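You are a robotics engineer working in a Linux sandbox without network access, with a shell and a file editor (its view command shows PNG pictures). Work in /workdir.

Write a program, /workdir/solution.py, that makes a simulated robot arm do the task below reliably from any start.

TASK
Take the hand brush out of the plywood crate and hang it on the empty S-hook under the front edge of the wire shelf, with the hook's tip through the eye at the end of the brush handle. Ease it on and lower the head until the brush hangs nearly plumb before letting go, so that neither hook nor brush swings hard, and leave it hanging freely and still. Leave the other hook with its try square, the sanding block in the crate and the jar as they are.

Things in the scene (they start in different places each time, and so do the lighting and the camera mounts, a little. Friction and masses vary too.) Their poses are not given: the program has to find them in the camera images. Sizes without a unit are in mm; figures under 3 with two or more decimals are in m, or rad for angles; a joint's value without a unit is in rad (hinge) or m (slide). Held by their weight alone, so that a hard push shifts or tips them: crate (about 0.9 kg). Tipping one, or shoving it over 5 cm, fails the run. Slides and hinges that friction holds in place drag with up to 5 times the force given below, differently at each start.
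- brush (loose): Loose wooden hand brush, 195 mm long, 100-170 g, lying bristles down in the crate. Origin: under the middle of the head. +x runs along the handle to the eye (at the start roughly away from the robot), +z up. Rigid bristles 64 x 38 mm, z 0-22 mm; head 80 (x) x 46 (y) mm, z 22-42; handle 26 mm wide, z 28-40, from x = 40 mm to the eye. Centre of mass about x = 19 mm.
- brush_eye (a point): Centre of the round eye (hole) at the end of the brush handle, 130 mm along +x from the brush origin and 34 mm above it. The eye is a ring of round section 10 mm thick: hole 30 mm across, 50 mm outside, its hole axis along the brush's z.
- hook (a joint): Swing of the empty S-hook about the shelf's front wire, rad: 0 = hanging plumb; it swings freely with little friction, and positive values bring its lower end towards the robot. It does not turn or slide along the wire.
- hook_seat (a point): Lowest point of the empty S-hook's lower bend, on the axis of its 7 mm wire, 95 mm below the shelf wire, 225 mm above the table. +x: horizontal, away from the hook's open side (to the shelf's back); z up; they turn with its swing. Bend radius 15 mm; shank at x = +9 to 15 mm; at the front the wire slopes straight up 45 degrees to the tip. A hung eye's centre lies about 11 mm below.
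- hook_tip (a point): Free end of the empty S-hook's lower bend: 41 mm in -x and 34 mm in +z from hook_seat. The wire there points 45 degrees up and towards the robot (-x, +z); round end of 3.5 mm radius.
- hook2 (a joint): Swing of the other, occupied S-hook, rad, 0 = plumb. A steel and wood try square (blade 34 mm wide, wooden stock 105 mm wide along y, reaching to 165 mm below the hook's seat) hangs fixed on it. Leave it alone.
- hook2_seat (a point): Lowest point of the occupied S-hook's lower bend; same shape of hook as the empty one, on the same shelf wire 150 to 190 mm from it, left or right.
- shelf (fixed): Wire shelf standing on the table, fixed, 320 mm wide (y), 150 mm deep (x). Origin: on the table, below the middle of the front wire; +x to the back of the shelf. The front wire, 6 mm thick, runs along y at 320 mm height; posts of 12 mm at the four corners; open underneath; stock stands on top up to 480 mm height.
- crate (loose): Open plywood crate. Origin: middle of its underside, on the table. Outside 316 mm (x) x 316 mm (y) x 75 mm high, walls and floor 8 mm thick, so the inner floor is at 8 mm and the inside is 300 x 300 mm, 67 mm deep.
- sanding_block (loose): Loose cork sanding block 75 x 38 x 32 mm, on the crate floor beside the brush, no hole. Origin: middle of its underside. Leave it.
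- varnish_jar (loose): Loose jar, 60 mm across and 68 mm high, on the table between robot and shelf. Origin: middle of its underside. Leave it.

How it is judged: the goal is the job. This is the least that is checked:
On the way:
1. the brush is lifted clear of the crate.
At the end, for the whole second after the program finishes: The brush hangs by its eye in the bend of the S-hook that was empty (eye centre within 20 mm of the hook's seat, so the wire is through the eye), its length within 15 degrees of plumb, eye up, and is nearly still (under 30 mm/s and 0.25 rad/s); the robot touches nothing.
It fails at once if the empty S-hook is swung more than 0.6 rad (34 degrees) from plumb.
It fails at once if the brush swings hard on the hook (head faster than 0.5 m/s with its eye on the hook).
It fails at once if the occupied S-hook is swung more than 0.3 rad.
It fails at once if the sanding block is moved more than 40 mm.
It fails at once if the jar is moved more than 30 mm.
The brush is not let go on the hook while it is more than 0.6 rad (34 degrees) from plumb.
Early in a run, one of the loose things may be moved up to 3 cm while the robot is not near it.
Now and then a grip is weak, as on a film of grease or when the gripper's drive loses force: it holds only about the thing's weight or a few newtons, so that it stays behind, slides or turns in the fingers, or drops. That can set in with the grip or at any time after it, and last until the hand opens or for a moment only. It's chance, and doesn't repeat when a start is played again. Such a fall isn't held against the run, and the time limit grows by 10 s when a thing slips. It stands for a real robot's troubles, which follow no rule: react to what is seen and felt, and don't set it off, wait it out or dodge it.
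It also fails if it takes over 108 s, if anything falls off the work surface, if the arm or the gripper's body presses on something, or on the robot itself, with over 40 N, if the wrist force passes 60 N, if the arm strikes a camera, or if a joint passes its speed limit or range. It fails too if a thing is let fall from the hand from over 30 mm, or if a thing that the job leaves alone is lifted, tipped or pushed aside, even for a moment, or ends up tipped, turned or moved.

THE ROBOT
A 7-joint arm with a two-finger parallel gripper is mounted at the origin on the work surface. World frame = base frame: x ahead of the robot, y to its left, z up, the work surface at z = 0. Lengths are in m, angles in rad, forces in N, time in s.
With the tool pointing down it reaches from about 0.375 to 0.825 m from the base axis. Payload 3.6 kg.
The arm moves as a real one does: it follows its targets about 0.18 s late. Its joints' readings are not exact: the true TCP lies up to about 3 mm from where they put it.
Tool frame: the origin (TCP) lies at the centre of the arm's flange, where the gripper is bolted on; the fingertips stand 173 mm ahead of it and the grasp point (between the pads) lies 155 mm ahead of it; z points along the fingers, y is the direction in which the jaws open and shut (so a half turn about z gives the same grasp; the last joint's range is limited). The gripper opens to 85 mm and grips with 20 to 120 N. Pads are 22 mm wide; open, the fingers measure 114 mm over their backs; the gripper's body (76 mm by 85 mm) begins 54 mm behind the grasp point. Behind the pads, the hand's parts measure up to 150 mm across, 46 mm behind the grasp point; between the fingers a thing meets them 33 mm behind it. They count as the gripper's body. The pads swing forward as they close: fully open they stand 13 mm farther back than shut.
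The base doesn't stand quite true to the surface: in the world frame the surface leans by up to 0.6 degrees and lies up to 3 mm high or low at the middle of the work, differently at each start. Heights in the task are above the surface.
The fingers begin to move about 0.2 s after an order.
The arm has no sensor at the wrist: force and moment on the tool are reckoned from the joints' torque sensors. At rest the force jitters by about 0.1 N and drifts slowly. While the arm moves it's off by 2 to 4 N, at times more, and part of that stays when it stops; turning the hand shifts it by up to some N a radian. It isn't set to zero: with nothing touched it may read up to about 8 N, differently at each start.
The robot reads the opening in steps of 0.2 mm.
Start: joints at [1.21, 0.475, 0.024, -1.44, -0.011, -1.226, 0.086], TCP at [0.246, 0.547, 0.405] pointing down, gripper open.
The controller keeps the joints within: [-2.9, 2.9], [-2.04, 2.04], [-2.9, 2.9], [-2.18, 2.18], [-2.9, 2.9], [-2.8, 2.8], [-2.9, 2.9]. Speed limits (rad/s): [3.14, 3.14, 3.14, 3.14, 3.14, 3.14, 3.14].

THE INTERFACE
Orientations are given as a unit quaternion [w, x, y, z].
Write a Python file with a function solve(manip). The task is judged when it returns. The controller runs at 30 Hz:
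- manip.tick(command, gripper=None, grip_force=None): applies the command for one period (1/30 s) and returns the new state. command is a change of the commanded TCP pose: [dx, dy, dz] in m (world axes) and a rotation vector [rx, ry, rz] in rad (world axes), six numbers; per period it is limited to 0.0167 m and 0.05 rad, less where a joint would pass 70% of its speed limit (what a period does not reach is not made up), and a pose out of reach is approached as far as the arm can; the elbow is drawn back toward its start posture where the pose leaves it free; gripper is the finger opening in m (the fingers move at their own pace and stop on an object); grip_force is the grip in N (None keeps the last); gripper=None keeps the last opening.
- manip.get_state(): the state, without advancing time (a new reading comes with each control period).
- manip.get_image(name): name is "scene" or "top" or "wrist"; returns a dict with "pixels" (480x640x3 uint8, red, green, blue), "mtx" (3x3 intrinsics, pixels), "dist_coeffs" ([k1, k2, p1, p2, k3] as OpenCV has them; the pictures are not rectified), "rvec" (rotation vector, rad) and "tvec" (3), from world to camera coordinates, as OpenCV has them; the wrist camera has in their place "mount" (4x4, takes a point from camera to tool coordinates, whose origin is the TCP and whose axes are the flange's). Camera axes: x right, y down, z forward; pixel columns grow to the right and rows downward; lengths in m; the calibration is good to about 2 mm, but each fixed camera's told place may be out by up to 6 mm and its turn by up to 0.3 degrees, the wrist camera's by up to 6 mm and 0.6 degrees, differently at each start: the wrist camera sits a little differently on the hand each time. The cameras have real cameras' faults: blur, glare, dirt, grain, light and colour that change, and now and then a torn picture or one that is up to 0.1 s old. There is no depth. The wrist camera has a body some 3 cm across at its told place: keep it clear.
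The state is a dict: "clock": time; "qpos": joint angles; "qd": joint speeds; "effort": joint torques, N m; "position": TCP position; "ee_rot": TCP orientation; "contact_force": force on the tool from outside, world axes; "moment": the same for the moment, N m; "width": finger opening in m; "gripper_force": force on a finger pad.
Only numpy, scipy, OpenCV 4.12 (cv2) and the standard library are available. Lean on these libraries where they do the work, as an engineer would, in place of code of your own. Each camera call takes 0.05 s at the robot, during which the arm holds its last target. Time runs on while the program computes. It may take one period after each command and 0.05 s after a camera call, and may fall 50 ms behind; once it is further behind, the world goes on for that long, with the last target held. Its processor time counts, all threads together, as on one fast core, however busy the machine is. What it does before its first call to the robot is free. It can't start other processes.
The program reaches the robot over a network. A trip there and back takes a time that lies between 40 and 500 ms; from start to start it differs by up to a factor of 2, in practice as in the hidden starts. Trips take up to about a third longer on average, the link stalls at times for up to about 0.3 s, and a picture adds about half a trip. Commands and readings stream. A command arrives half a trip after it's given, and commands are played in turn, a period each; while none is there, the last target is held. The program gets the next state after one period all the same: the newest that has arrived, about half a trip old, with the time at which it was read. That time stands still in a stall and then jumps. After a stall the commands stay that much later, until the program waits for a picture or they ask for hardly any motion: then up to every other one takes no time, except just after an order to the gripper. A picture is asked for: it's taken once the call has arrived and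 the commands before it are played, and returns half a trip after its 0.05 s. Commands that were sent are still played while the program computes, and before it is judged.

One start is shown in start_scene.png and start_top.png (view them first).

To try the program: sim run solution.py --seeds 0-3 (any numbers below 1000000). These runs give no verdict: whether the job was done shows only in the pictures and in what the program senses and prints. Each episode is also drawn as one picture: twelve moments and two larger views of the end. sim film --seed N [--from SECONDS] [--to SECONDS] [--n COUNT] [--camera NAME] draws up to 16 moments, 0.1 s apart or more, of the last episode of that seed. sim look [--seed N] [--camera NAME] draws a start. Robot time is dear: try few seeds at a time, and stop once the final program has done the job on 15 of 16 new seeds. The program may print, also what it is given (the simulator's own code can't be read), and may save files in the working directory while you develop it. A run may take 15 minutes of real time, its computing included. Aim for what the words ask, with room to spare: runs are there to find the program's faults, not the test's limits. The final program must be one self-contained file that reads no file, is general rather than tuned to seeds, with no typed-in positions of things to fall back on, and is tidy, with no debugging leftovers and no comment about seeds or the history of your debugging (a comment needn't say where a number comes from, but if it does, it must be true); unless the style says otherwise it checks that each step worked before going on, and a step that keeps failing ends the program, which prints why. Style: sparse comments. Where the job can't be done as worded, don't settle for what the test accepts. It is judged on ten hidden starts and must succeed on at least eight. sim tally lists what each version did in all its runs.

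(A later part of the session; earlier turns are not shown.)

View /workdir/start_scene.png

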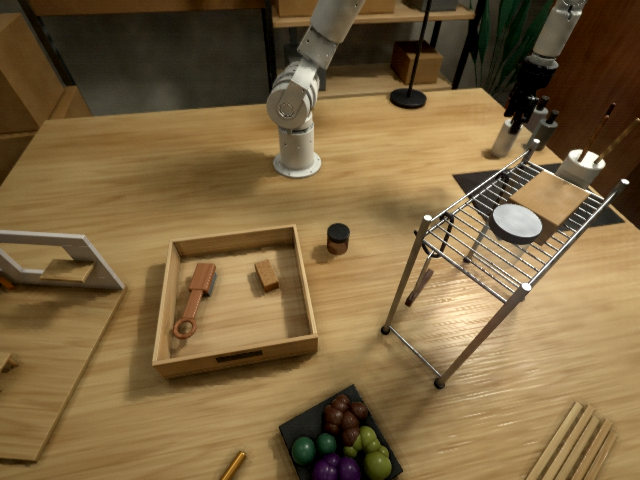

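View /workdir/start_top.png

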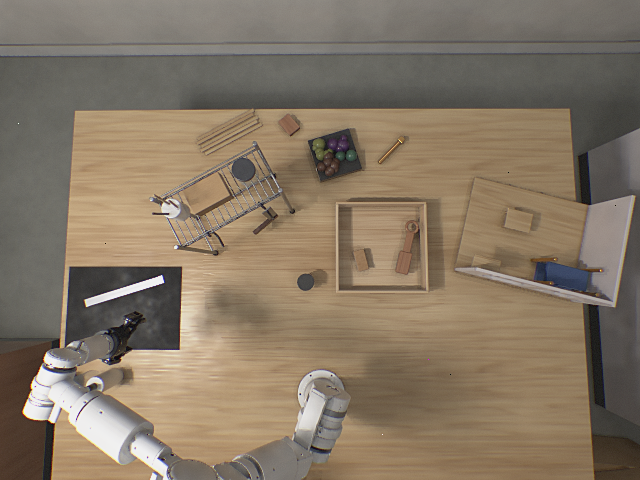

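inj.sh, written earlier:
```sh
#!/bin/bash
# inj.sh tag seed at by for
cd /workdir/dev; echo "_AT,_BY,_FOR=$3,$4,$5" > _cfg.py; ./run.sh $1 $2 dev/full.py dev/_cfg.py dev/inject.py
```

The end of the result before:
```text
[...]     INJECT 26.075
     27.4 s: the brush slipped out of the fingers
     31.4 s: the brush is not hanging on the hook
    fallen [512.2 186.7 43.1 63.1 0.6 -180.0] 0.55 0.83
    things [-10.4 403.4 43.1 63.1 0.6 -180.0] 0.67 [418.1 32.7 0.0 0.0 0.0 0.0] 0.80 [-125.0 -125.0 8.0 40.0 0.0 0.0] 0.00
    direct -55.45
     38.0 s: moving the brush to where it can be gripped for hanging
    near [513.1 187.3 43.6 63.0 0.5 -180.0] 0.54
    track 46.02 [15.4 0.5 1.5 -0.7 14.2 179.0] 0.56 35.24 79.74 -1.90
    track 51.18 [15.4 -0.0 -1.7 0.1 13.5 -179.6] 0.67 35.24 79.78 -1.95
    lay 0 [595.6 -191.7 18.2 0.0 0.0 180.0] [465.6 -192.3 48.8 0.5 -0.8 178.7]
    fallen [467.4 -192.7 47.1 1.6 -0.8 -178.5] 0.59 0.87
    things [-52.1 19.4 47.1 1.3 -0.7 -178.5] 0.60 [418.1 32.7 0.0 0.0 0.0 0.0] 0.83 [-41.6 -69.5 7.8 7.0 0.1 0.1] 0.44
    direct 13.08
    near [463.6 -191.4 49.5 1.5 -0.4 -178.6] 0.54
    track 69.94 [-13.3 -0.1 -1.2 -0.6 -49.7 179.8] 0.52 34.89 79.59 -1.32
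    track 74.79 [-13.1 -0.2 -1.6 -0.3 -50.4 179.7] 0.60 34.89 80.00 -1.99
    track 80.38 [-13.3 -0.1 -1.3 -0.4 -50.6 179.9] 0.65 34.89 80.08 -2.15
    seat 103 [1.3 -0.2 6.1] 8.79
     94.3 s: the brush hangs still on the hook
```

```bash
cd /workdir/dev; grep -h -e drawn -e ' end' ../data/c.1[23].log; python3 - <<'E'
from v import *
L=[]
d=rec('c_12');I=[i[1]['pixels'] for i in d['im']];L+=[I[i] for i in (9,12,13,14,-1)]
for c,g,s in d['st'][::4]:
    if 52<s['clock']<56.5: print(s['clock'],g,sh(tool(s)@GRASP_POINT@DOWN),s['contact_force'].round(1),round(s['width']*1e3,1),round(s['gripper_force']))
d=rec('c_13');I=[i[1]['pixels'] for i in d['im']];L+=[I[i] for i in (12,16,-5,-1)]
tile(L,3,'a.png')
E
```

View /workdir/pics/a.png

```text
    end 61.26 [-3.5 0.3 -1.9 -0.1 -0.7 -0.6] 0.67 0.73
    end 62.21 [-2.7 -1.7 -1.2 -0.1 -0.6 -0.6] 0.67 0.80
    end 63.45 [-3.0 -2.0 -2.2 -0.2 -0.7 -0.6] 0.66 0.74
    end 64.22 [-3.2 -1.8 -1.4 -0.2 -0.7 -0.7] 0.67 0.74
    end 65.22 [-3.3 -1.8 -1.4 -0.1 -0.7 -0.5] 0.67 0.74
seed 12 drawn, picture: /workdir/pics/film_29_12.png
    end 30.32 [0.2 -3.4 2.3 6.3 2.8 -2.1] 0.22 -0.04
    end 30.89 [-0.1 1.2 2.9 0.5 1.7 -8.9] 0.19 -0.01
    end 31.44 [0.6 -0.6 -5.9 4.7 4.8 -1.9] 0.21 0.06
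    end 92.11 [-2.3 0.1 1.1 0.5 -0.3 1.1] 0.65 0.81
    end 92.82 [-2.3 0.1 1.1 0.5 -0.3 1.3] 0.67 0.82
    end 93.71 [-2.2 0.1 1.1 0.5 -0.3 1.2] 0.68 0.83
    end 94.27 [-2.1 -0.0 1.0 0.5 -0.3 1.2] 0.67 0.82
seed 13 drawn, picture: /workdir/pics/film_30_13.png
52.1417 None [588.5 167.   56.7  30.6 -36.1   0.1] [ 0.6  3.2 -1.9] 44.3 81
52.275 None [588.5 166.9  56.7  30.6 -36.1   0.1] [ 0.5  3.2 -1.6] 44.3 81
52.4083 None [588.5 166.9  56.7  30.6 -36.1   0.1] [ 0.7  3.3 -1.7] 44.3 81
52.5417 None [588.5 166.9  56.7  30.6 -36.1   0.1] [ 0.6  3.3 -1.7] 44.3 81
52.6667 None [588.5 166.9  56.7  30.6 -36.1   0.1] [ 0.4  3.5 -1.9] 44.3 81
52.8 None [588.6 166.9  56.7  30.6 -36.1   0.1] [-0.1  3.5 -1.9] 44.3 81
52.9333 None [588.9 167.1  56.4  30.6 -36.2  -0. ] [ 0.1  2.3 -1.3] 44.3 81
53.05 None [589.3 166.9  55.9  30.2 -36.3  -0.1] [1.6 2.1 4.1] 44.3 82
53.2 None [589.7 166.9  55.6  29.9 -36.4  -0.2] [0.6 1.6 5.8] 44.3 82
53.3083 None [590.1 166.9  55.5  29.9 -36.5  -0.3] [0.9 1.  5. ] 44.3 82
53.475 None [590.8 166.9  55.5  29.9 -36.6  -0.4] [1.3 1.2 5.5] 44.3 82
53.6 None [591.  166.9  55.4  29.9 -36.7  -0.4] [0.6 2.4 7.5] 44.3 82
53.725 None [591.1 166.8  55.3  29.9 -36.7  -0.4] [0.9 2.6 7.5] 44.3 82
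53.8583 None [591.2 166.8  55.3  29.9 -36.7  -0.4] [2.3 1.9 7.7] 44.3 82
53.9833 None [591.2 166.8  55.3  29.9 -36.7  -0.4] [2.3 1.7 7.4] 44.3 82
54.1333 None [591.2 166.8  55.2  29.9 -36.7  -0.4] [2.2 2.  7.7] 44.3 82
54.2667 None [591.2 166.8  55.2  29.9 -36.7  -0.4] [2.1 2.  7.5] 44.3 82
54.4 None [591.  166.7  55.2  29.9 -36.6  -0.4] [1.7 1.7 9.8] 44.3 82
54.5333 None [590.6 166.6  55.1  29.8 -36.6  -0.4] [ 1.7  2.  11.8] 44.3 82
54.675 0.045080620689655175 [590.4 166.6  55.2  29.8 -36.5  -0.4] [ 2.1  1.6 11.1] 44.3 82
54.8 0.04742544827586207 [590.3 166.6  55.2  29.8 -36.5  -0.3] [ 1.8  1.9 10.6] 44.3 82
54.9417 0.04977027586206897 [590.3 166.5  55.2  29.8 -36.5  -0.3] [ 1.6  2.  10.4] 44.3 82
55.0667 0.052115103448275864 [590.3 166.5  55.2  29.8 -36.5  -0.3] [ 1.7  1.7 10.4] 44.3 82
55.2083 0.05445993103448276 [590.3 166.5  55.2  29.8 -36.5  -0.3] [ 1.6  1.6 10.4] 44.3 82
55.3417 0.056804758620689656 [590.3 166.5  55.2  29.8 -36.5  -0.3] [ 1.8  1.7 10.3] 44.3 82
55.4667 0.05914958620689655 [589.9 166.6  54.9  29.8 -36.5  -0.3] [2.  0.1 7. ] 46.3 11
55.6 None [587.2 167.2  53.3  29.8 -36.   -0. ] [0.9 1.5 0.3] 48.6 0
55.7417 None [587.2 167.1  53.7  29.9 -36.   -0.1] [ 1.5  2.8 -0.1] 51.1 0
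55.8667 None [587.4 167.2  54.6  29.9 -36.1  -0.1] [ 1.   2.6 -0.2] 53.2 0
56.0 None [587.6 167.2  55.2  29.9 -36.1  -0.1] [ 0.3  3.6 -0.7] 55.5 0
56.1417 None [587.7 167.2  55.5  30.  -36.2  -0.2] [ 1.4  4.3 -0.1] 57.9 0
56.2667 None [587.7 167.2  55.6  30.  -36.2  -0.2] [1.5 3.9 0.1] 60.2 0
56.4083 None [587.7 167.2  55.7  30.  -36.2  -0.2] [1.4 3.9 0. ] 60.3 0
```

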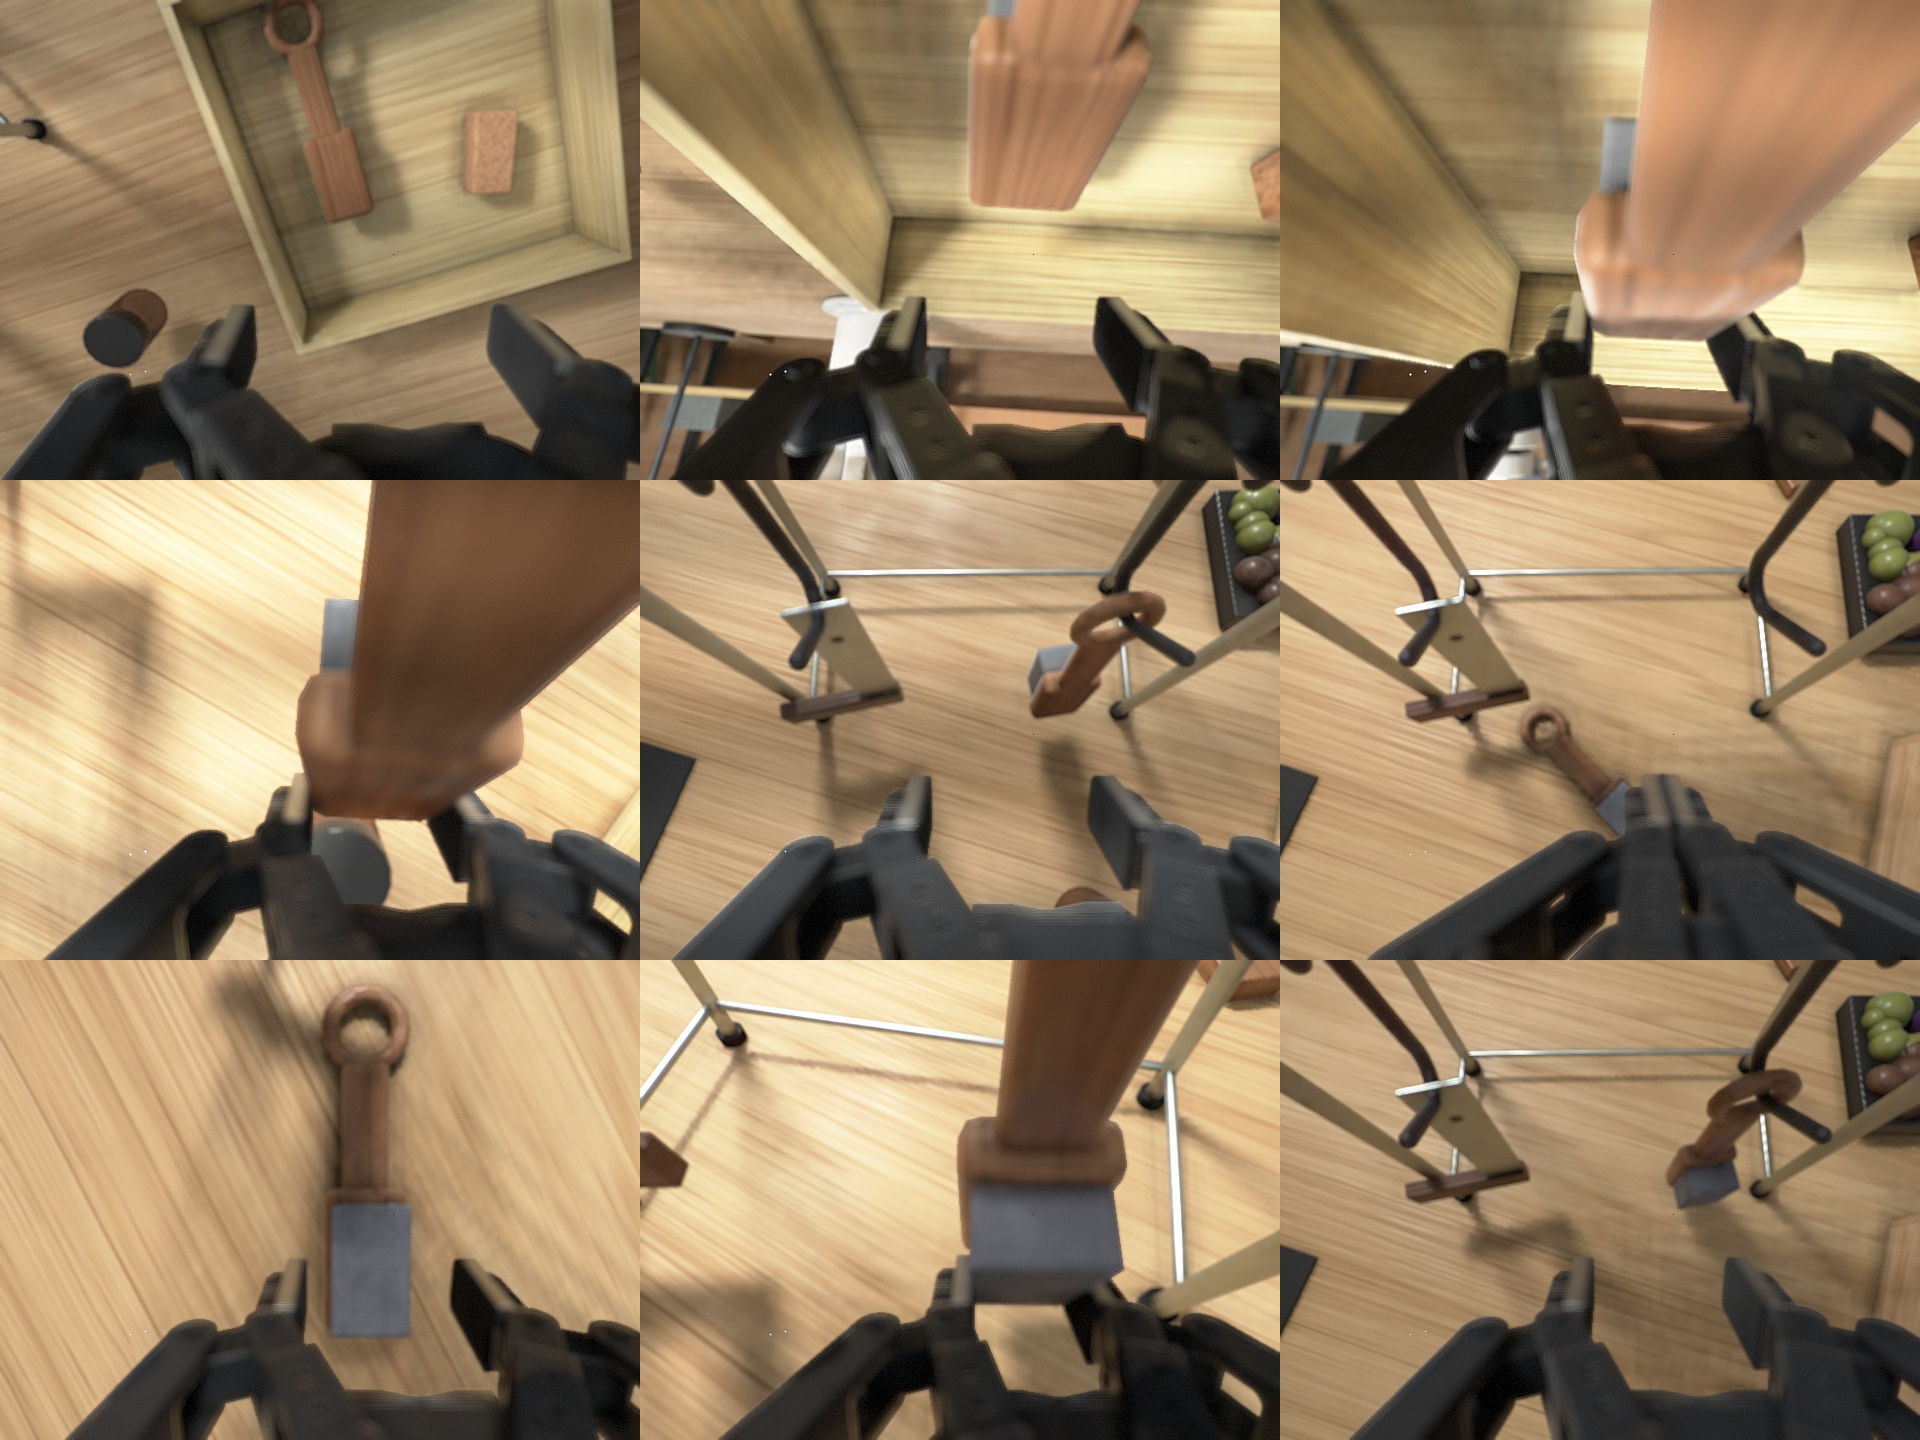

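```bash
cd /workdir/dev; python3 - <<'E'
from v import *
for n in ('b_9','b_10','c_11','c_13'):
    d=rec(n);st=d['st'];k=max(i for i,(c,g,s) in enumerate(st) if s['gripper_force']>40)
    print(n,[round(float(s['contact_force'][2]),1) for c,g,s in st[k-110:k+20:6]])
from ed import ed
ed('p1_vision.py','def fit_held(view, held):','def fit_held(view, held, freedom=1.):','(.004, .001, .004, .015, .05, .015), 50, 375)','freedom * np.array([.003, .001, .003, .022, .05, .022]), 50, 375)')
ed('p3_job.py','''        fit = fit_held(view, self.held_square)
''','''        fit = fit_held(view, self.held_square)
        if not fresh and fit_held(view, self.held, .05)[1] > max(fit[1] - .06, .45):
            log("same", self.arm.state["clock"], fit[1], self.arm.state["qpos"][3])
            return 0.
''','def track(self, view):','def track(self, view, fresh=False):','self.track(arm.look("wrist"))','self.track(arm.look("wrist"), fresh=True)',
'''        log("fallen"''','''        if abs(brush[2, 2]) > np.cos(8 * DEG):
            level = pose(apply(brush, MIDDLE)) @ yawed(heading(brush)) @ rolled(np.pi * (brush[2, 2] < 0))
            fit = fit_pose(BRUSH, views, level @ pose(-MIDDLE), (.004, .004, .004, .01, .01, .03), MIDDLE)
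            if fit[1] > quality - .05:
                brush, quality = fit
        log("fallen"''',
'''            arm.move(path[-1], speed=.02, turn=.2, ease=.3)''','''            arm.move(shift(z=max(arm.target[2, 3] - path[-1][2, 3], 0)) @ path[-1], speed=.02, turn=.2, ease=.3)''',
'sigma = np.array([.007, .007, .007, .15, .1, .1])','sigma = (.007, .007, .007, .15, .1, .1)')
E
cat p1_vision.py p2_arm.py p3_job.py log.py > full.py
F='grep -v -e ^....end -e ^....table -e ^....rim -e ^1.run'
./inj.sh c 14 5.3 .0015 .25 | $F; ./inj.sh c 15 10 .0015 3 | $F;  ./inj.sh c 16 5.2 .008 .4 | $F
```

```text
b_9 [-3.0, -3.2, -3.5, -1.8, -1.8, -2.4, -1.5, 0.6, 3.2, 4.9, 5.0, 5.4, 5.2, 4.9, 8.2, 7.2, 7.2, 7.0, 7.2, -2.8, -2.2, -1.8]
b_10 [1.0, 1.4, 1.9, 2.2, 2.1, 2.4, 4.1, 6.5, 10.6, 11.9, 11.4, 12.0, 12.3, 12.3, 12.2, 11.1, 11.0, 10.9, 11.0, -0.1, 0.8, 0.1]
c_11 [-4.2, -4.7, -4.1, -4.0, -5.1, -5.1, -3.3, -0.5, 3.1, 5.4, 4.2, 4.4, 4.5, 4.2, 7.5, 7.2, 7.1, 6.9, 4.7, -1.5, -2.7, -3.7]
c_13 [-0.7, -1.3, -1.1, -1.8, -1.7, -1.5, -1.2, 1.1, 4.7, 6.8, 7.7, 7.5, 7.5, 7.7, 7.5, 6.7, 6.4, 6.3, 6.5, -1.0, -0.7, 0.3]
seed 14: stopped at 38.27 s: the force at the wrist passed 60 N (38.27 s, 1.68 s of it while the program computed)
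  peaks : {'wrist_N': 63.11, 'joint_speed': 0.43}
    hook [-1.4 80.1 227.1 11.2 0.7 0.2] 0.81 1.24 0.13
    upright [490.4 -318.6 7.3 -4.0 0.1 0.1] 0.74 0.91
    things [-38.1 -76.4 5.3 -1.1 0.4 -0.4] 0.57 [382.9 44.9 0.0 0.0 0.0 0.0] 0.80 [-50.2 81.1 4.6 5.6 0.3 -0.5] 0.57
    direct 1.11
    near [487.7 -319.1 8.4 -4.5 0.0 0.1] 0.59
    track 25.82 [-31.0 -1.3 41.2 1.9 51.3 0.6] 0.51 44.50 81.28 -1.09
    INJECT 27.9083
     28.7 s: the grip gave way
    wide 0.41 0.63 0.85
    track 30.76 [-46.6 -0.1 40.2 0.6 -38.5 -1.4] 0.63 43.25 81.72 -1.86
    same 36.74 0.70 -1.76
    lay 0 [622.5 -171.9 44.3 42.1 0.0 0.0] [526.1 -259.2 10.3 42.1 0.0 0.0]
seed 14 drawn, picture: /workdir/pics/film_31_14.png
seed 15: ran (49.81 s, 0.9 s of it while the program computed)
  peaks : {'wrist_N': 12.38, 'joint_speed': 0.31}
    hook [-0.3 78.1 225.2 11.5 1.1 0.9] 0.83 1.69 0.10
    upright [479.4 -200.9 3.3 -6.8 0.4 -0.0] 0.76 0.90
    things [-62.7 74.7 0.3 -5.8 0.2 -0.3] 0.60 [416.3 57.1 0.0 0.0 0.0 0.0] 0.76 [-39.6 -73.1 5.2 9.0 -0.1 -0.3] 0.42
    direct 7.97
    near [477.4 -201.0 1.9 -7.1 0.4 0.0] 0.60
    track 22.41 [-11.1 -0.2 41.5 -0.0 41.5 -0.8] 0.58 44.50 81.40 -1.33
    same 28.21 0.70 -2.05
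    INJECT 29.2167
    same 34.07 0.73 -2.10
    seat 81 [1.0 -0.6 8.0] 3.70
     48.2 s: the brush hangs still on the hook
seed 15 drawn, picture: /workdir/pics/film_32_15.png
seed 16: stopped at 108.01 s: out of time (108.01 s, 3.4 s of it while the program computed)
  peaks : {'wrist_N': 12.2, 'joint_speed': 0.34}
    hook [-4.3 -77.4 228.9 11.1 1.2 -0.0] 0.77 0.06 1.43
    upright [463.8 -131.0 11.4 17.9 0.1 -0.1] 0.78 0.92
    things [-58.0 69.9 9.5 16.0 0.1 -0.2] 0.62 [407.3 92.9 0.0 0.0 0.0 0.0] 0.75 [-54.7 -79.4 6.3 -11.7 -0.1 -0.1] 0.73
    direct 8.04
    near [461.8 -132.4 10.1 17.5 0.2 -0.0] 0.78
    track 22.95 [-17.0 -0.8 40.8 1.2 44.2 -0.1] 0.70 44.50 81.26 -1.52
    INJECT 25.0833
     25.8 s: the grip gave way
     26.4 s: the brush slipped out of the fingers
    fallen [484.0 44.6 0.6 34.0 -0.3 -0.5] 0.69 0.89
    things [-32.6 246.9 -0.2 31.7 -0.3 -0.5] 0.61 [410.3 92.9 0.0 0.0 0.0 0.0] 0.73 [-17.1 84.6 7.2 0.7 0.0 -0.0] 0.62
    direct -35.04
     34.0 s: moving the brush to where it can be gripped for hanging
    near [485.5 43.5 -0.6 33.7 -0.2 -0.4] 0.77
    track 42.41 [20.0 0.1 37.5 -0.1 -0.5 0.8] 0.71 44.50 81.51 -1.91
    same 45.72 0.79 -1.75
    lay 0 [606.1 -173.3 48.4 2.0 0.0 0.0] [476.2 -177.9 14.4 2.0 0.0 0.0]
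    upright [475.2 -175.9 10.6 1.9 0.4 -0.0] 0.85 0.94
    things [-51.3 26.0 5.8 -0.0 0.2 -0.2] 0.59 [410.3 92.9 0.0 0.0 0.0 0.0] 0.73 [-57.0 -77.6 2.8 -12.3 -0.2 -0.1] 0.71
    direct 31.77
    near [473.7 -175.8 10.3 1.6 0.3 -0.0] 0.81
     61.8 s: the grip on the brush did not hold
    upright [474.8 -175.9 10.9 1.9 0.4 -0.0] 0.84 0.93
    things [-51.6 26.2 6.1 -0.2 0.2 -0.1] 0.59 [407.3 92.9 0.0 0.0 0.0 0.0] 0.74 [-57.3 -77.8 2.7 -12.2 -0.2 -0.0] 0.72
    direct 32.24
    near [473.3 -175.5 10.1 1.5 0.4 -0.0] 0.81
     73.6 s: the grip on the brush did not hold
    upright [474.3 -175.2 10.7 1.7 0.4 -0.0] 0.84 0.94
    things [-52.1 26.9 5.9 -0.3 0.2 -0.1] 0.59 [407.3 92.9 0.0 0.0 0.0 0.0] 0.75 [-57.1 -77.7 2.9 167.8 0.2 0.1] 0.73
    direct 32.65
    near [472.8 -175.0 10.2 1.4 0.4 -0.0] 0.81
    track 85.50 [-16.6 -0.2 41.3 0.2 44.6 -0.3] 0.70 44.50 81.37 -1.39
    same 90.26 0.78 -1.98
    same 96.23 0.73 -2.16
    seat 110 [1.2 -0.5 5.9] 8.66
seed 16 drawn, picture: /workdir/pics/film_33_16.png
```

```bash
cd /workdir/dev; python3 - <<'E'
from v import *
def tr(n,*R,k=3):
    d=rec(n);print(n)
    for i,(c,g,s) in enumerate(d['st']):
        if any(a<s['clock']<b for a,b in R) and (i%k==0 or g==0): print(s['clock'],g,sh(tool(s)@GRASP_POINT@DOWN),s['contact_force'].round(1),round(s['width']*1e3,1),round(s['gripper_force']))
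    return [i[1]['pixels'] for i in d['im']]
L=tr('c_14',(27.9,29.5),(37,39))[-2:];I=tr('c_16',(57.5,60.7),(69.5,72.5));L+=[I[10]];tr('c_15',(29.5,30.5),(36,40),k=6)
tile(L,3,'a.png')
E
```

View /workdir/pics/a.png

View /workdir/pics/film_31_14.png

```text
c_14
27.9083 None [ 455.  -313.8  153.5   -3.7   19.2   -0. ] [ 1.1  1.7 -1.7] 44.5 81
28.0 None [ 456.  -313.8  155.5   -3.6   14.6   -0. ] [ 1.4  0.  -2.1] 44.5 81
28.1083 None [ 456.7 -313.9  158.9   -3.6    9.5   -0.1] [-0.3  1.8 -2.8] 44.5 81
28.2083 0 [ 456.  -312.8  162.8   -3.8    5.6   -0.3] [0.8 1.  0.9] 44.5 81
28.3 None [ 459.1 -303.5  165.4   -3.     2.9   -0.2] [-0.5  0.9 -2. ] 44.5 81
28.4083 None [ 463.1 -286.9  167.5   -1.5    1.1   -0.3] [-0.7  1.  -2.5] 44.5 81
28.5 None [ 467.7 -267.8  167.8    0.3    0.4   -0.3] [ 0.4  1.8 -1.2] 44.5 81
28.6 None [ 472.9 -244.3  167.6    2.3    0.    -0.1] [ 1.2  0.6 -0.8] 44.5 81
28.6917 None [ 477.6 -222.4  167.6    4.3   -0.1   -0.1] [ 2.1  0.9 -0.7] 45.9 6
28.7917 None [ 482.4 -198.6  167.7    6.6   -0.1   -0.1] [ 2.9 -0.4 -1.7] 45.9 1
28.9083 None [ 488.8 -170.9  167.8    9.1   -0.2   -0.1] [ 2.2  0.8 -1.9] 45.9 0
28.975 None [ 490.1 -154.5  167.3   10.7    0.1    0. ] [ 1.1  2.4 -3.9] 43.4 81
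29.1083 None [ 494.4 -129.7  168.4   13.     0.3   -0.5] [ 1.1 -6.6 -0.7] 43.3 82
29.1917 None [ 496.3 -108.5  168.    14.9    0.2   -0.4] [ 0.7 -1.6 -2.2] 43.3 82
29.3083 None [494.4 -81.1 167.8  17.5   0.2  -0.3] [ 1.9 -2.8 -2. ] 43.3 82
29.3917 None [491.8 -64.1 167.6  19.1   0.1  -0.1] [-1.3 -1.5  0.4] 43.3 82
29.475 None [490.9 -53.  167.1  20.4   0.   -0.1] [ 0.7 -1.9  1. ] 43.3 82
37.0833 None [ 491.6 -290.5  140.2   42.7  -38.5   -1.4] [ 2.3  1.8 -2.3] 43.3 82
37.175 None [ 491.6 -290.5  140.3   42.7  -38.5   -1.4] [ 2.5  1.9 -2.2] 43.3 82
37.2833 None [ 491.7 -290.6  140.3   42.7  -38.5   -1.4] [ 2.5  1.5 -2.1] 43.3 82
37.375 None [ 491.7 -290.6  140.3   42.7  -38.5   -1.4] [ 3.2  1.1 -2. ] 43.3 82
37.4833 None [ 491.7 -290.6  140.3   42.8  -38.5   -1.4] [ 2.9  0.9 -1.8] 43.3 82
37.5833 None [ 491.7 -290.5  139.6   42.8  -38.5   -1.4] [ 1.4  0.7 -1.7] 43.3 82
37.675 None [ 491.8 -290.4  138.2   42.8  -38.5   -1.3] [ 1.1  1.8 -1.1] 43.3 82
37.7833 None [ 492.9 -291.5  134.3   42.9  -38.5   -1.6] [ 2.5  1.2 -1.3] 43.3 82
37.8833 None [ 493.7 -292.2  127.4   43.   -38.5   -1.7] [ 3.2  0.4 -0.7] 43.3 82
37.9667 None [ 493.3 -291.8  119.2   42.9  -38.5   -1.6] [ 2.6  1.6 -0.7] 43.3 82
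c_16
57.5167 None [ 458.1 -176.3  102.2    1.9   45.5   -0. ] [-0.9  2.5  3.1] 64.1 0
57.6167 None [ 458.2 -176.3  102.     1.9   45.5   -0.1] [-0.8  2.3  2.5] 64.1 0
57.7 None [ 458.2 -176.3  101.3    1.9   45.5   -0.1] [-1.3  0.9  3. ] 64.1 0
57.8083 None [ 458.5 -176.3   99.4    1.9   45.4   -0. ] [-1.3  0.8  3.9] 64.1 0
57.925 None [ 459.  -176.4   95.5    1.9   45.3   -0. ] [-1.4  0.7  4.6] 64.1 0
58.0167 None [ 459.6 -176.5   91.2    1.8   45.2   -0.1] [-1.9  1.2  2.1] 64.1 0
58.1167 None [ 459.2 -176.4   85.6    1.8   45.3   -0.1] [-1.8 -0.9  3.3] 64.1 0
58.2167 None [ 458.7 -176.2   79.7    1.8   45.3   -0. ] [0.6 0.8 2.6] 64.1 0
58.3167 None [ 458.3 -176.1   73.7    1.7   45.3   -0. ] [-0.3  0.3  2.9] 64.1 0
58.425 None [ 458.1 -175.9   67.3    1.7   45.3   -0. ] [-0.3  0.1  4. ] 64.1 0
58.5167 None [ 457.9 -175.8   62.4    1.7   45.4   -0. ] [-2.2  0.1  2. ] 64.1 0
58.5917 0 [ 457.9 -175.7   59.     1.7   45.3   -0. ] [-1.4  1.7  2.7] 64.1 0
58.6167 None [ 457.8 -175.7   58.1    1.7   45.3    0. ] [-0.6  0.2  3.7] 64.1 0
58.7167 None [ 457.8 -175.6   55.1    1.7   45.3    0. ] [-1.5  0.7  3.4] 64.1 0
58.8167 None [ 457.7 -175.7   53.4    1.7   45.3   -0. ] [-0.1  0.2  2.7] 64.1 0
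58.9167 None [ 457.6 -176.    52.8    1.6   45.3   -0. ] [ 0.9 -0.8  2.7] 64.1 0
59.025 None [ 457.6 -176.1   52.5    1.6   45.3   -0. ] [0.5 0.8 2.5] 64.1 0
59.1 None [ 457.5 -176.2   52.4    1.6   45.3   -0. ] [0.  0.1 2.9] 64.1 0
59.2083 None [ 457.5 -176.2   52.4    1.6   45.3   -0. ] [0.4 0.1 2.8] 64.1 0
59.3083 None [ 457.4 -176.3   52.4    1.5   45.3   -0. ] [0.6 0.4 2.3] 50.9 0
59.425 None [ 457.4 -176.4   52.6    1.5   45.3   -0.1] [ 0.5 -0.1  9.5] 44.5 81
59.5167 None [ 457.3 -176.4   52.6    1.5   45.4   -0.1] [ 1.2  0.7 10.7] 44.5 81
59.6083 None [ 457.3 -176.4   52.4    1.5   45.4   -0. ] [-0.2 -0.3  3.5] 45.7 18
59.725 None [ 457.2 -176.4   52.4    1.5   45.3    0. ] [1.1 0.4 2.7] 45.7 10
59.825 None [ 457.2 -176.4   52.4    1.6   45.3    0. ] [0.6 0.7 3.1] 45.7 9
59.925 0.064 [ 457.2 -176.5   52.4    1.5   45.3    0. ] [0.8 0.7 2.5] 45.7 9
60.025 None [ 457.2 -176.6   52.4    1.5   45.3    0. ] [0.6 1.  2.2] 45.7 9
60.1167 None [ 457.1 -176.7   52.3    1.5   45.3    0. ] [1.  1.2 2.3] 45.7 9
60.225 None [ 457.  -176.7   52.2    1.5   45.4    0. ] [1.4 1.3 2.5] 45.7 9
60.3167 None [ 457.  -176.7   52.2    1.5   45.4   -0. ] [1.7 0.5 2.3] 45.7 9
60.4083 None [ 457.  -176.6   52.2    1.5   45.4   -0. ] [1.5 0.1 2. ] 45.7 9
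60.5167 None [ 457.1 -176.5   52.2    1.5   45.4   -0. ] [1.2 0.  2.9] 45.7 9
60.5917 None [ 457.1 -176.3   52.2    1.6   45.4    0. ] [1.3 0.6 2.9] 51.6 0
69.5083 None [ 458.7 -176.4  102.     1.8   45.4   -0.1] [-2.9  1.3  3.3] 64.1 0
69.5917 None [ 458.9 -176.4  100.4    1.8   45.3   -0.1] [-2.6  2.5  3. ] 64.1 0
69.7 None [ 459.3 -176.5   96.8    1.8   45.3   -0. ] [-0.9  1.1  4.3] 64.1 0
69.8 None [ 459.9 -176.6   92.4    1.8   45.2   -0.1] [-2.6  1.3  3. ] 64.1 0
69.8917 None [ 459.5 -176.5   87.7    1.7   45.2   -0.1] [-1.8  0.1  4.9] 64.1 0
70.0083 None [ 458.8 -176.3   81.     1.7   45.3   -0.1] [-1.2  1.   2.6] 64.1 0
70.0917 None [ 458.3 -176.2   76.1    1.6   45.3   -0. ] [-1.4 -0.7  0.9] 64.1 0
70.2 None [ 457.9 -176.1   69.7    1.6   45.4   -0. ] [-0.8  0.7  3.2] 64.1 0
70.275 None [ 457.7 -176.1   65.5    1.6   45.4   -0. ] [-1.1  2.2  2.3] 64.1 0
70.4 0 [ 457.4 -176.    59.3    1.5   45.4   -0. ] [-2.3  1.1  2.3] 64.1 0
70.5083 None [ 457.2 -175.9   55.6    1.5   45.4   -0. ] [-1.4  1.6  2.5] 64.1 0
70.575 None [ 457.1 -176.    54.1    1.5   45.4   -0. ] [-1.   0.3  1.2] 64.1 0
70.6917 None [ 457.1 -176.    52.9    1.5   45.4   -0. ] [-1.6  0.5  2.3] 64.1 0
70.8 None [ 457.1 -175.9   52.5    1.5   45.4   -0. ] [-2.4  0.5  1.7] 64.1 0
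70.8833 None [ 457.1 -175.9   52.3    1.4   45.4   -0. ] [-2.2  1.1  1.5] 64.1 0
70.9917 None [ 457.1 -175.9   52.3    1.4   45.4   -0.1] [-3.2  0.8  1.3] 64.1 0
71.1 None [ 457.  -175.9   52.3    1.4   45.4   -0. ] [-2.8  0.6  1.5] 54.6 0
71.2 None [ 456.9 -176.    52.5    1.4   45.4   -0.1] [-2.4  2.2  8.7] 44.5 81
71.3083 None [ 456.9 -176.    52.5    1.4   45.4   -0.1] [-1.6  2.5  8.7] 44.5 81
71.4083 None [ 456.9 -176.    52.5    1.5   45.4   -0.1] [-0.7  2.4  9.7] 44.5 81
71.4917 None [ 456.8 -175.9   52.3    1.5   45.4   -0. ] [-1.7  2.2  4. ] 45.9 9
71.6 None [ 456.8 -175.9   52.2    1.5   45.4   -0. ] [-2.   2.3  4.4] 45.9 6
71.7 None [ 456.8 -175.9   52.1    1.5   45.4   -0. ] [-1.9  1.7  3.9] 45.9 6
71.8 None [ 456.8 -175.9   52.1    1.5   45.4   -0. ] [-1.7  1.5  4.1] 45.9 6
71.9 None [ 456.7 -175.9   52.1    1.5   45.4   -0. ] [-1.7  1.6  4.1] 45.9 6
72.0 None [ 456.7 -175.8   52.1    1.5   45.4   -0. ] [-1.7  1.5  4. ] 45.9 6
72.1 None [ 456.7 -175.8   52.1    1.5   45.4   -0. ] [-1.7  1.7  3.5] 45.9 6
72.1917 None [ 456.6 -175.8   52.1    1.5   45.4   -0. ] [-1.7  1.6  3.9] 45.9 6
72.3 None [ 456.6 -175.8   52.1    1.5   45.4   -0. ] [-1.5  1.7  3.6] 45.9 6
72.4083 None [ 456.6 -175.8   52.1    1.5   45.4    0. ] [-1.8  1.7  3.1] 51.8 0
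c_15
29.525 None [471.3 254.5 150.6  26.5 -20.1  -0.7] [ 0.  -1.1  1. ] 44.5 82
29.7167 None [475.8 256.6 145.5  26.5 -21.1  -0.7] [ 0.5 -2.1 -0.5] 44.5 82
29.9167 None [480.6 258.9 140.1  26.5 -22.2  -0.8] [-0.3 -0.6 -0.1] 44.5 82
30.125 None [486.1 261.6 134.9  26.5 -23.4  -0.8] [ 1.  -0.7  0.1] 46.1 5
30.325 None [491.4 264.2 130.1  26.5 -24.8  -0.8] [-0.5 -2.   1.9] 46.1 5
36.1583 None [569.5 303.3  77.1  26.4 -46.1  -0.7] [-0.6  0.2  0.7] 45.0 47
36.3667 None [569.6 303.4  76.9  26.4 -46.2  -0.7] [-1.1 -1.   2.2] 45.0 47
36.5667 None [569.8 303.5  76.7  26.4 -46.2  -0.7] [-0.7 -0.8  1.7] 45.0 47
36.7667 None [569.6 303.4  75.4  26.4 -46.2  -0.7] [-1.3 -1.4  2.3] 45.0 47
36.95 None [569.8 303.4  74.7  26.4 -46.2  -0.7] [-1.2 -0.5  3. ] 45.0 47
37.1667 None [570.  303.4  74.3  26.3 -46.2  -0.6] [-0.2 -0.5  5.8] 45.0 47
37.3667 None [570.2 303.4  74.   26.3 -46.2  -0.7] [ 0.6 -0.7  6.1] 45.0 46
37.5417 None [570.3 303.3  73.3  26.4 -46.2  -0.7] [ 0.8 -0.9  6.1] 45.0 45
37.7667 None [569.9 302.7  72.3  26.4 -46.1  -0.7] [ 1.2 -1.9  5.8] 45.0 44
37.9667 None [569.6 302.6  71.9  26.4 -46.1  -0.7] [ 2.  -3.6  6.3] 45.0 44
38.15 None [569.7 302.6  71.9  26.4 -46.1  -0.7] [ 2.2 -3.7  6.4] 45.0 44
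38.3667 None [569.7 302.6  71.8  26.4 -46.1  -0.7] [ 2.1 -3.6  6.1] 45.0 44
38.5417 None [569.  302.1  71.1  26.4 -45.9  -0.7] [ 0.4 -1.8  5.5] 45.0 46
38.7667 0.04579262068965517 [568.3 302.5  72.3  26.4 -45.8  -0.7] [-0.6 -0.   1. ] 45.0 47
38.9667 0.04930986206896552 [567.6 304.4  73.7  26.6 -45.9  -0.7] [ 0.4 -0.5 -0.7] 45.0 47
39.1667 0.05282710344827586 [567.5 304.8  74.3  26.7 -46.   -0.8] [ 0.9 -0.4  2.1] 45.0 47
39.3667 0.056344344827586205 [567.9 304.1  74.4  26.7 -46.   -0.8] [-0.1 -0.9  2. ] 45.0 47
39.55 0.05986158620689655 [568.7 303.   74.7  26.5 -46.   -0.8] [0.5 0.2 3.1] 46.8 0
39.7667 None [569.4 302.5  75.   26.4 -46.1  -0.8] [-0.1 -0.6  2. ] 50.7 0
39.9417 None [569.5 302.4  75.1  26.4 -46.1  -0.8] [-0.2 -0.5  2.4] 53.8 0
```

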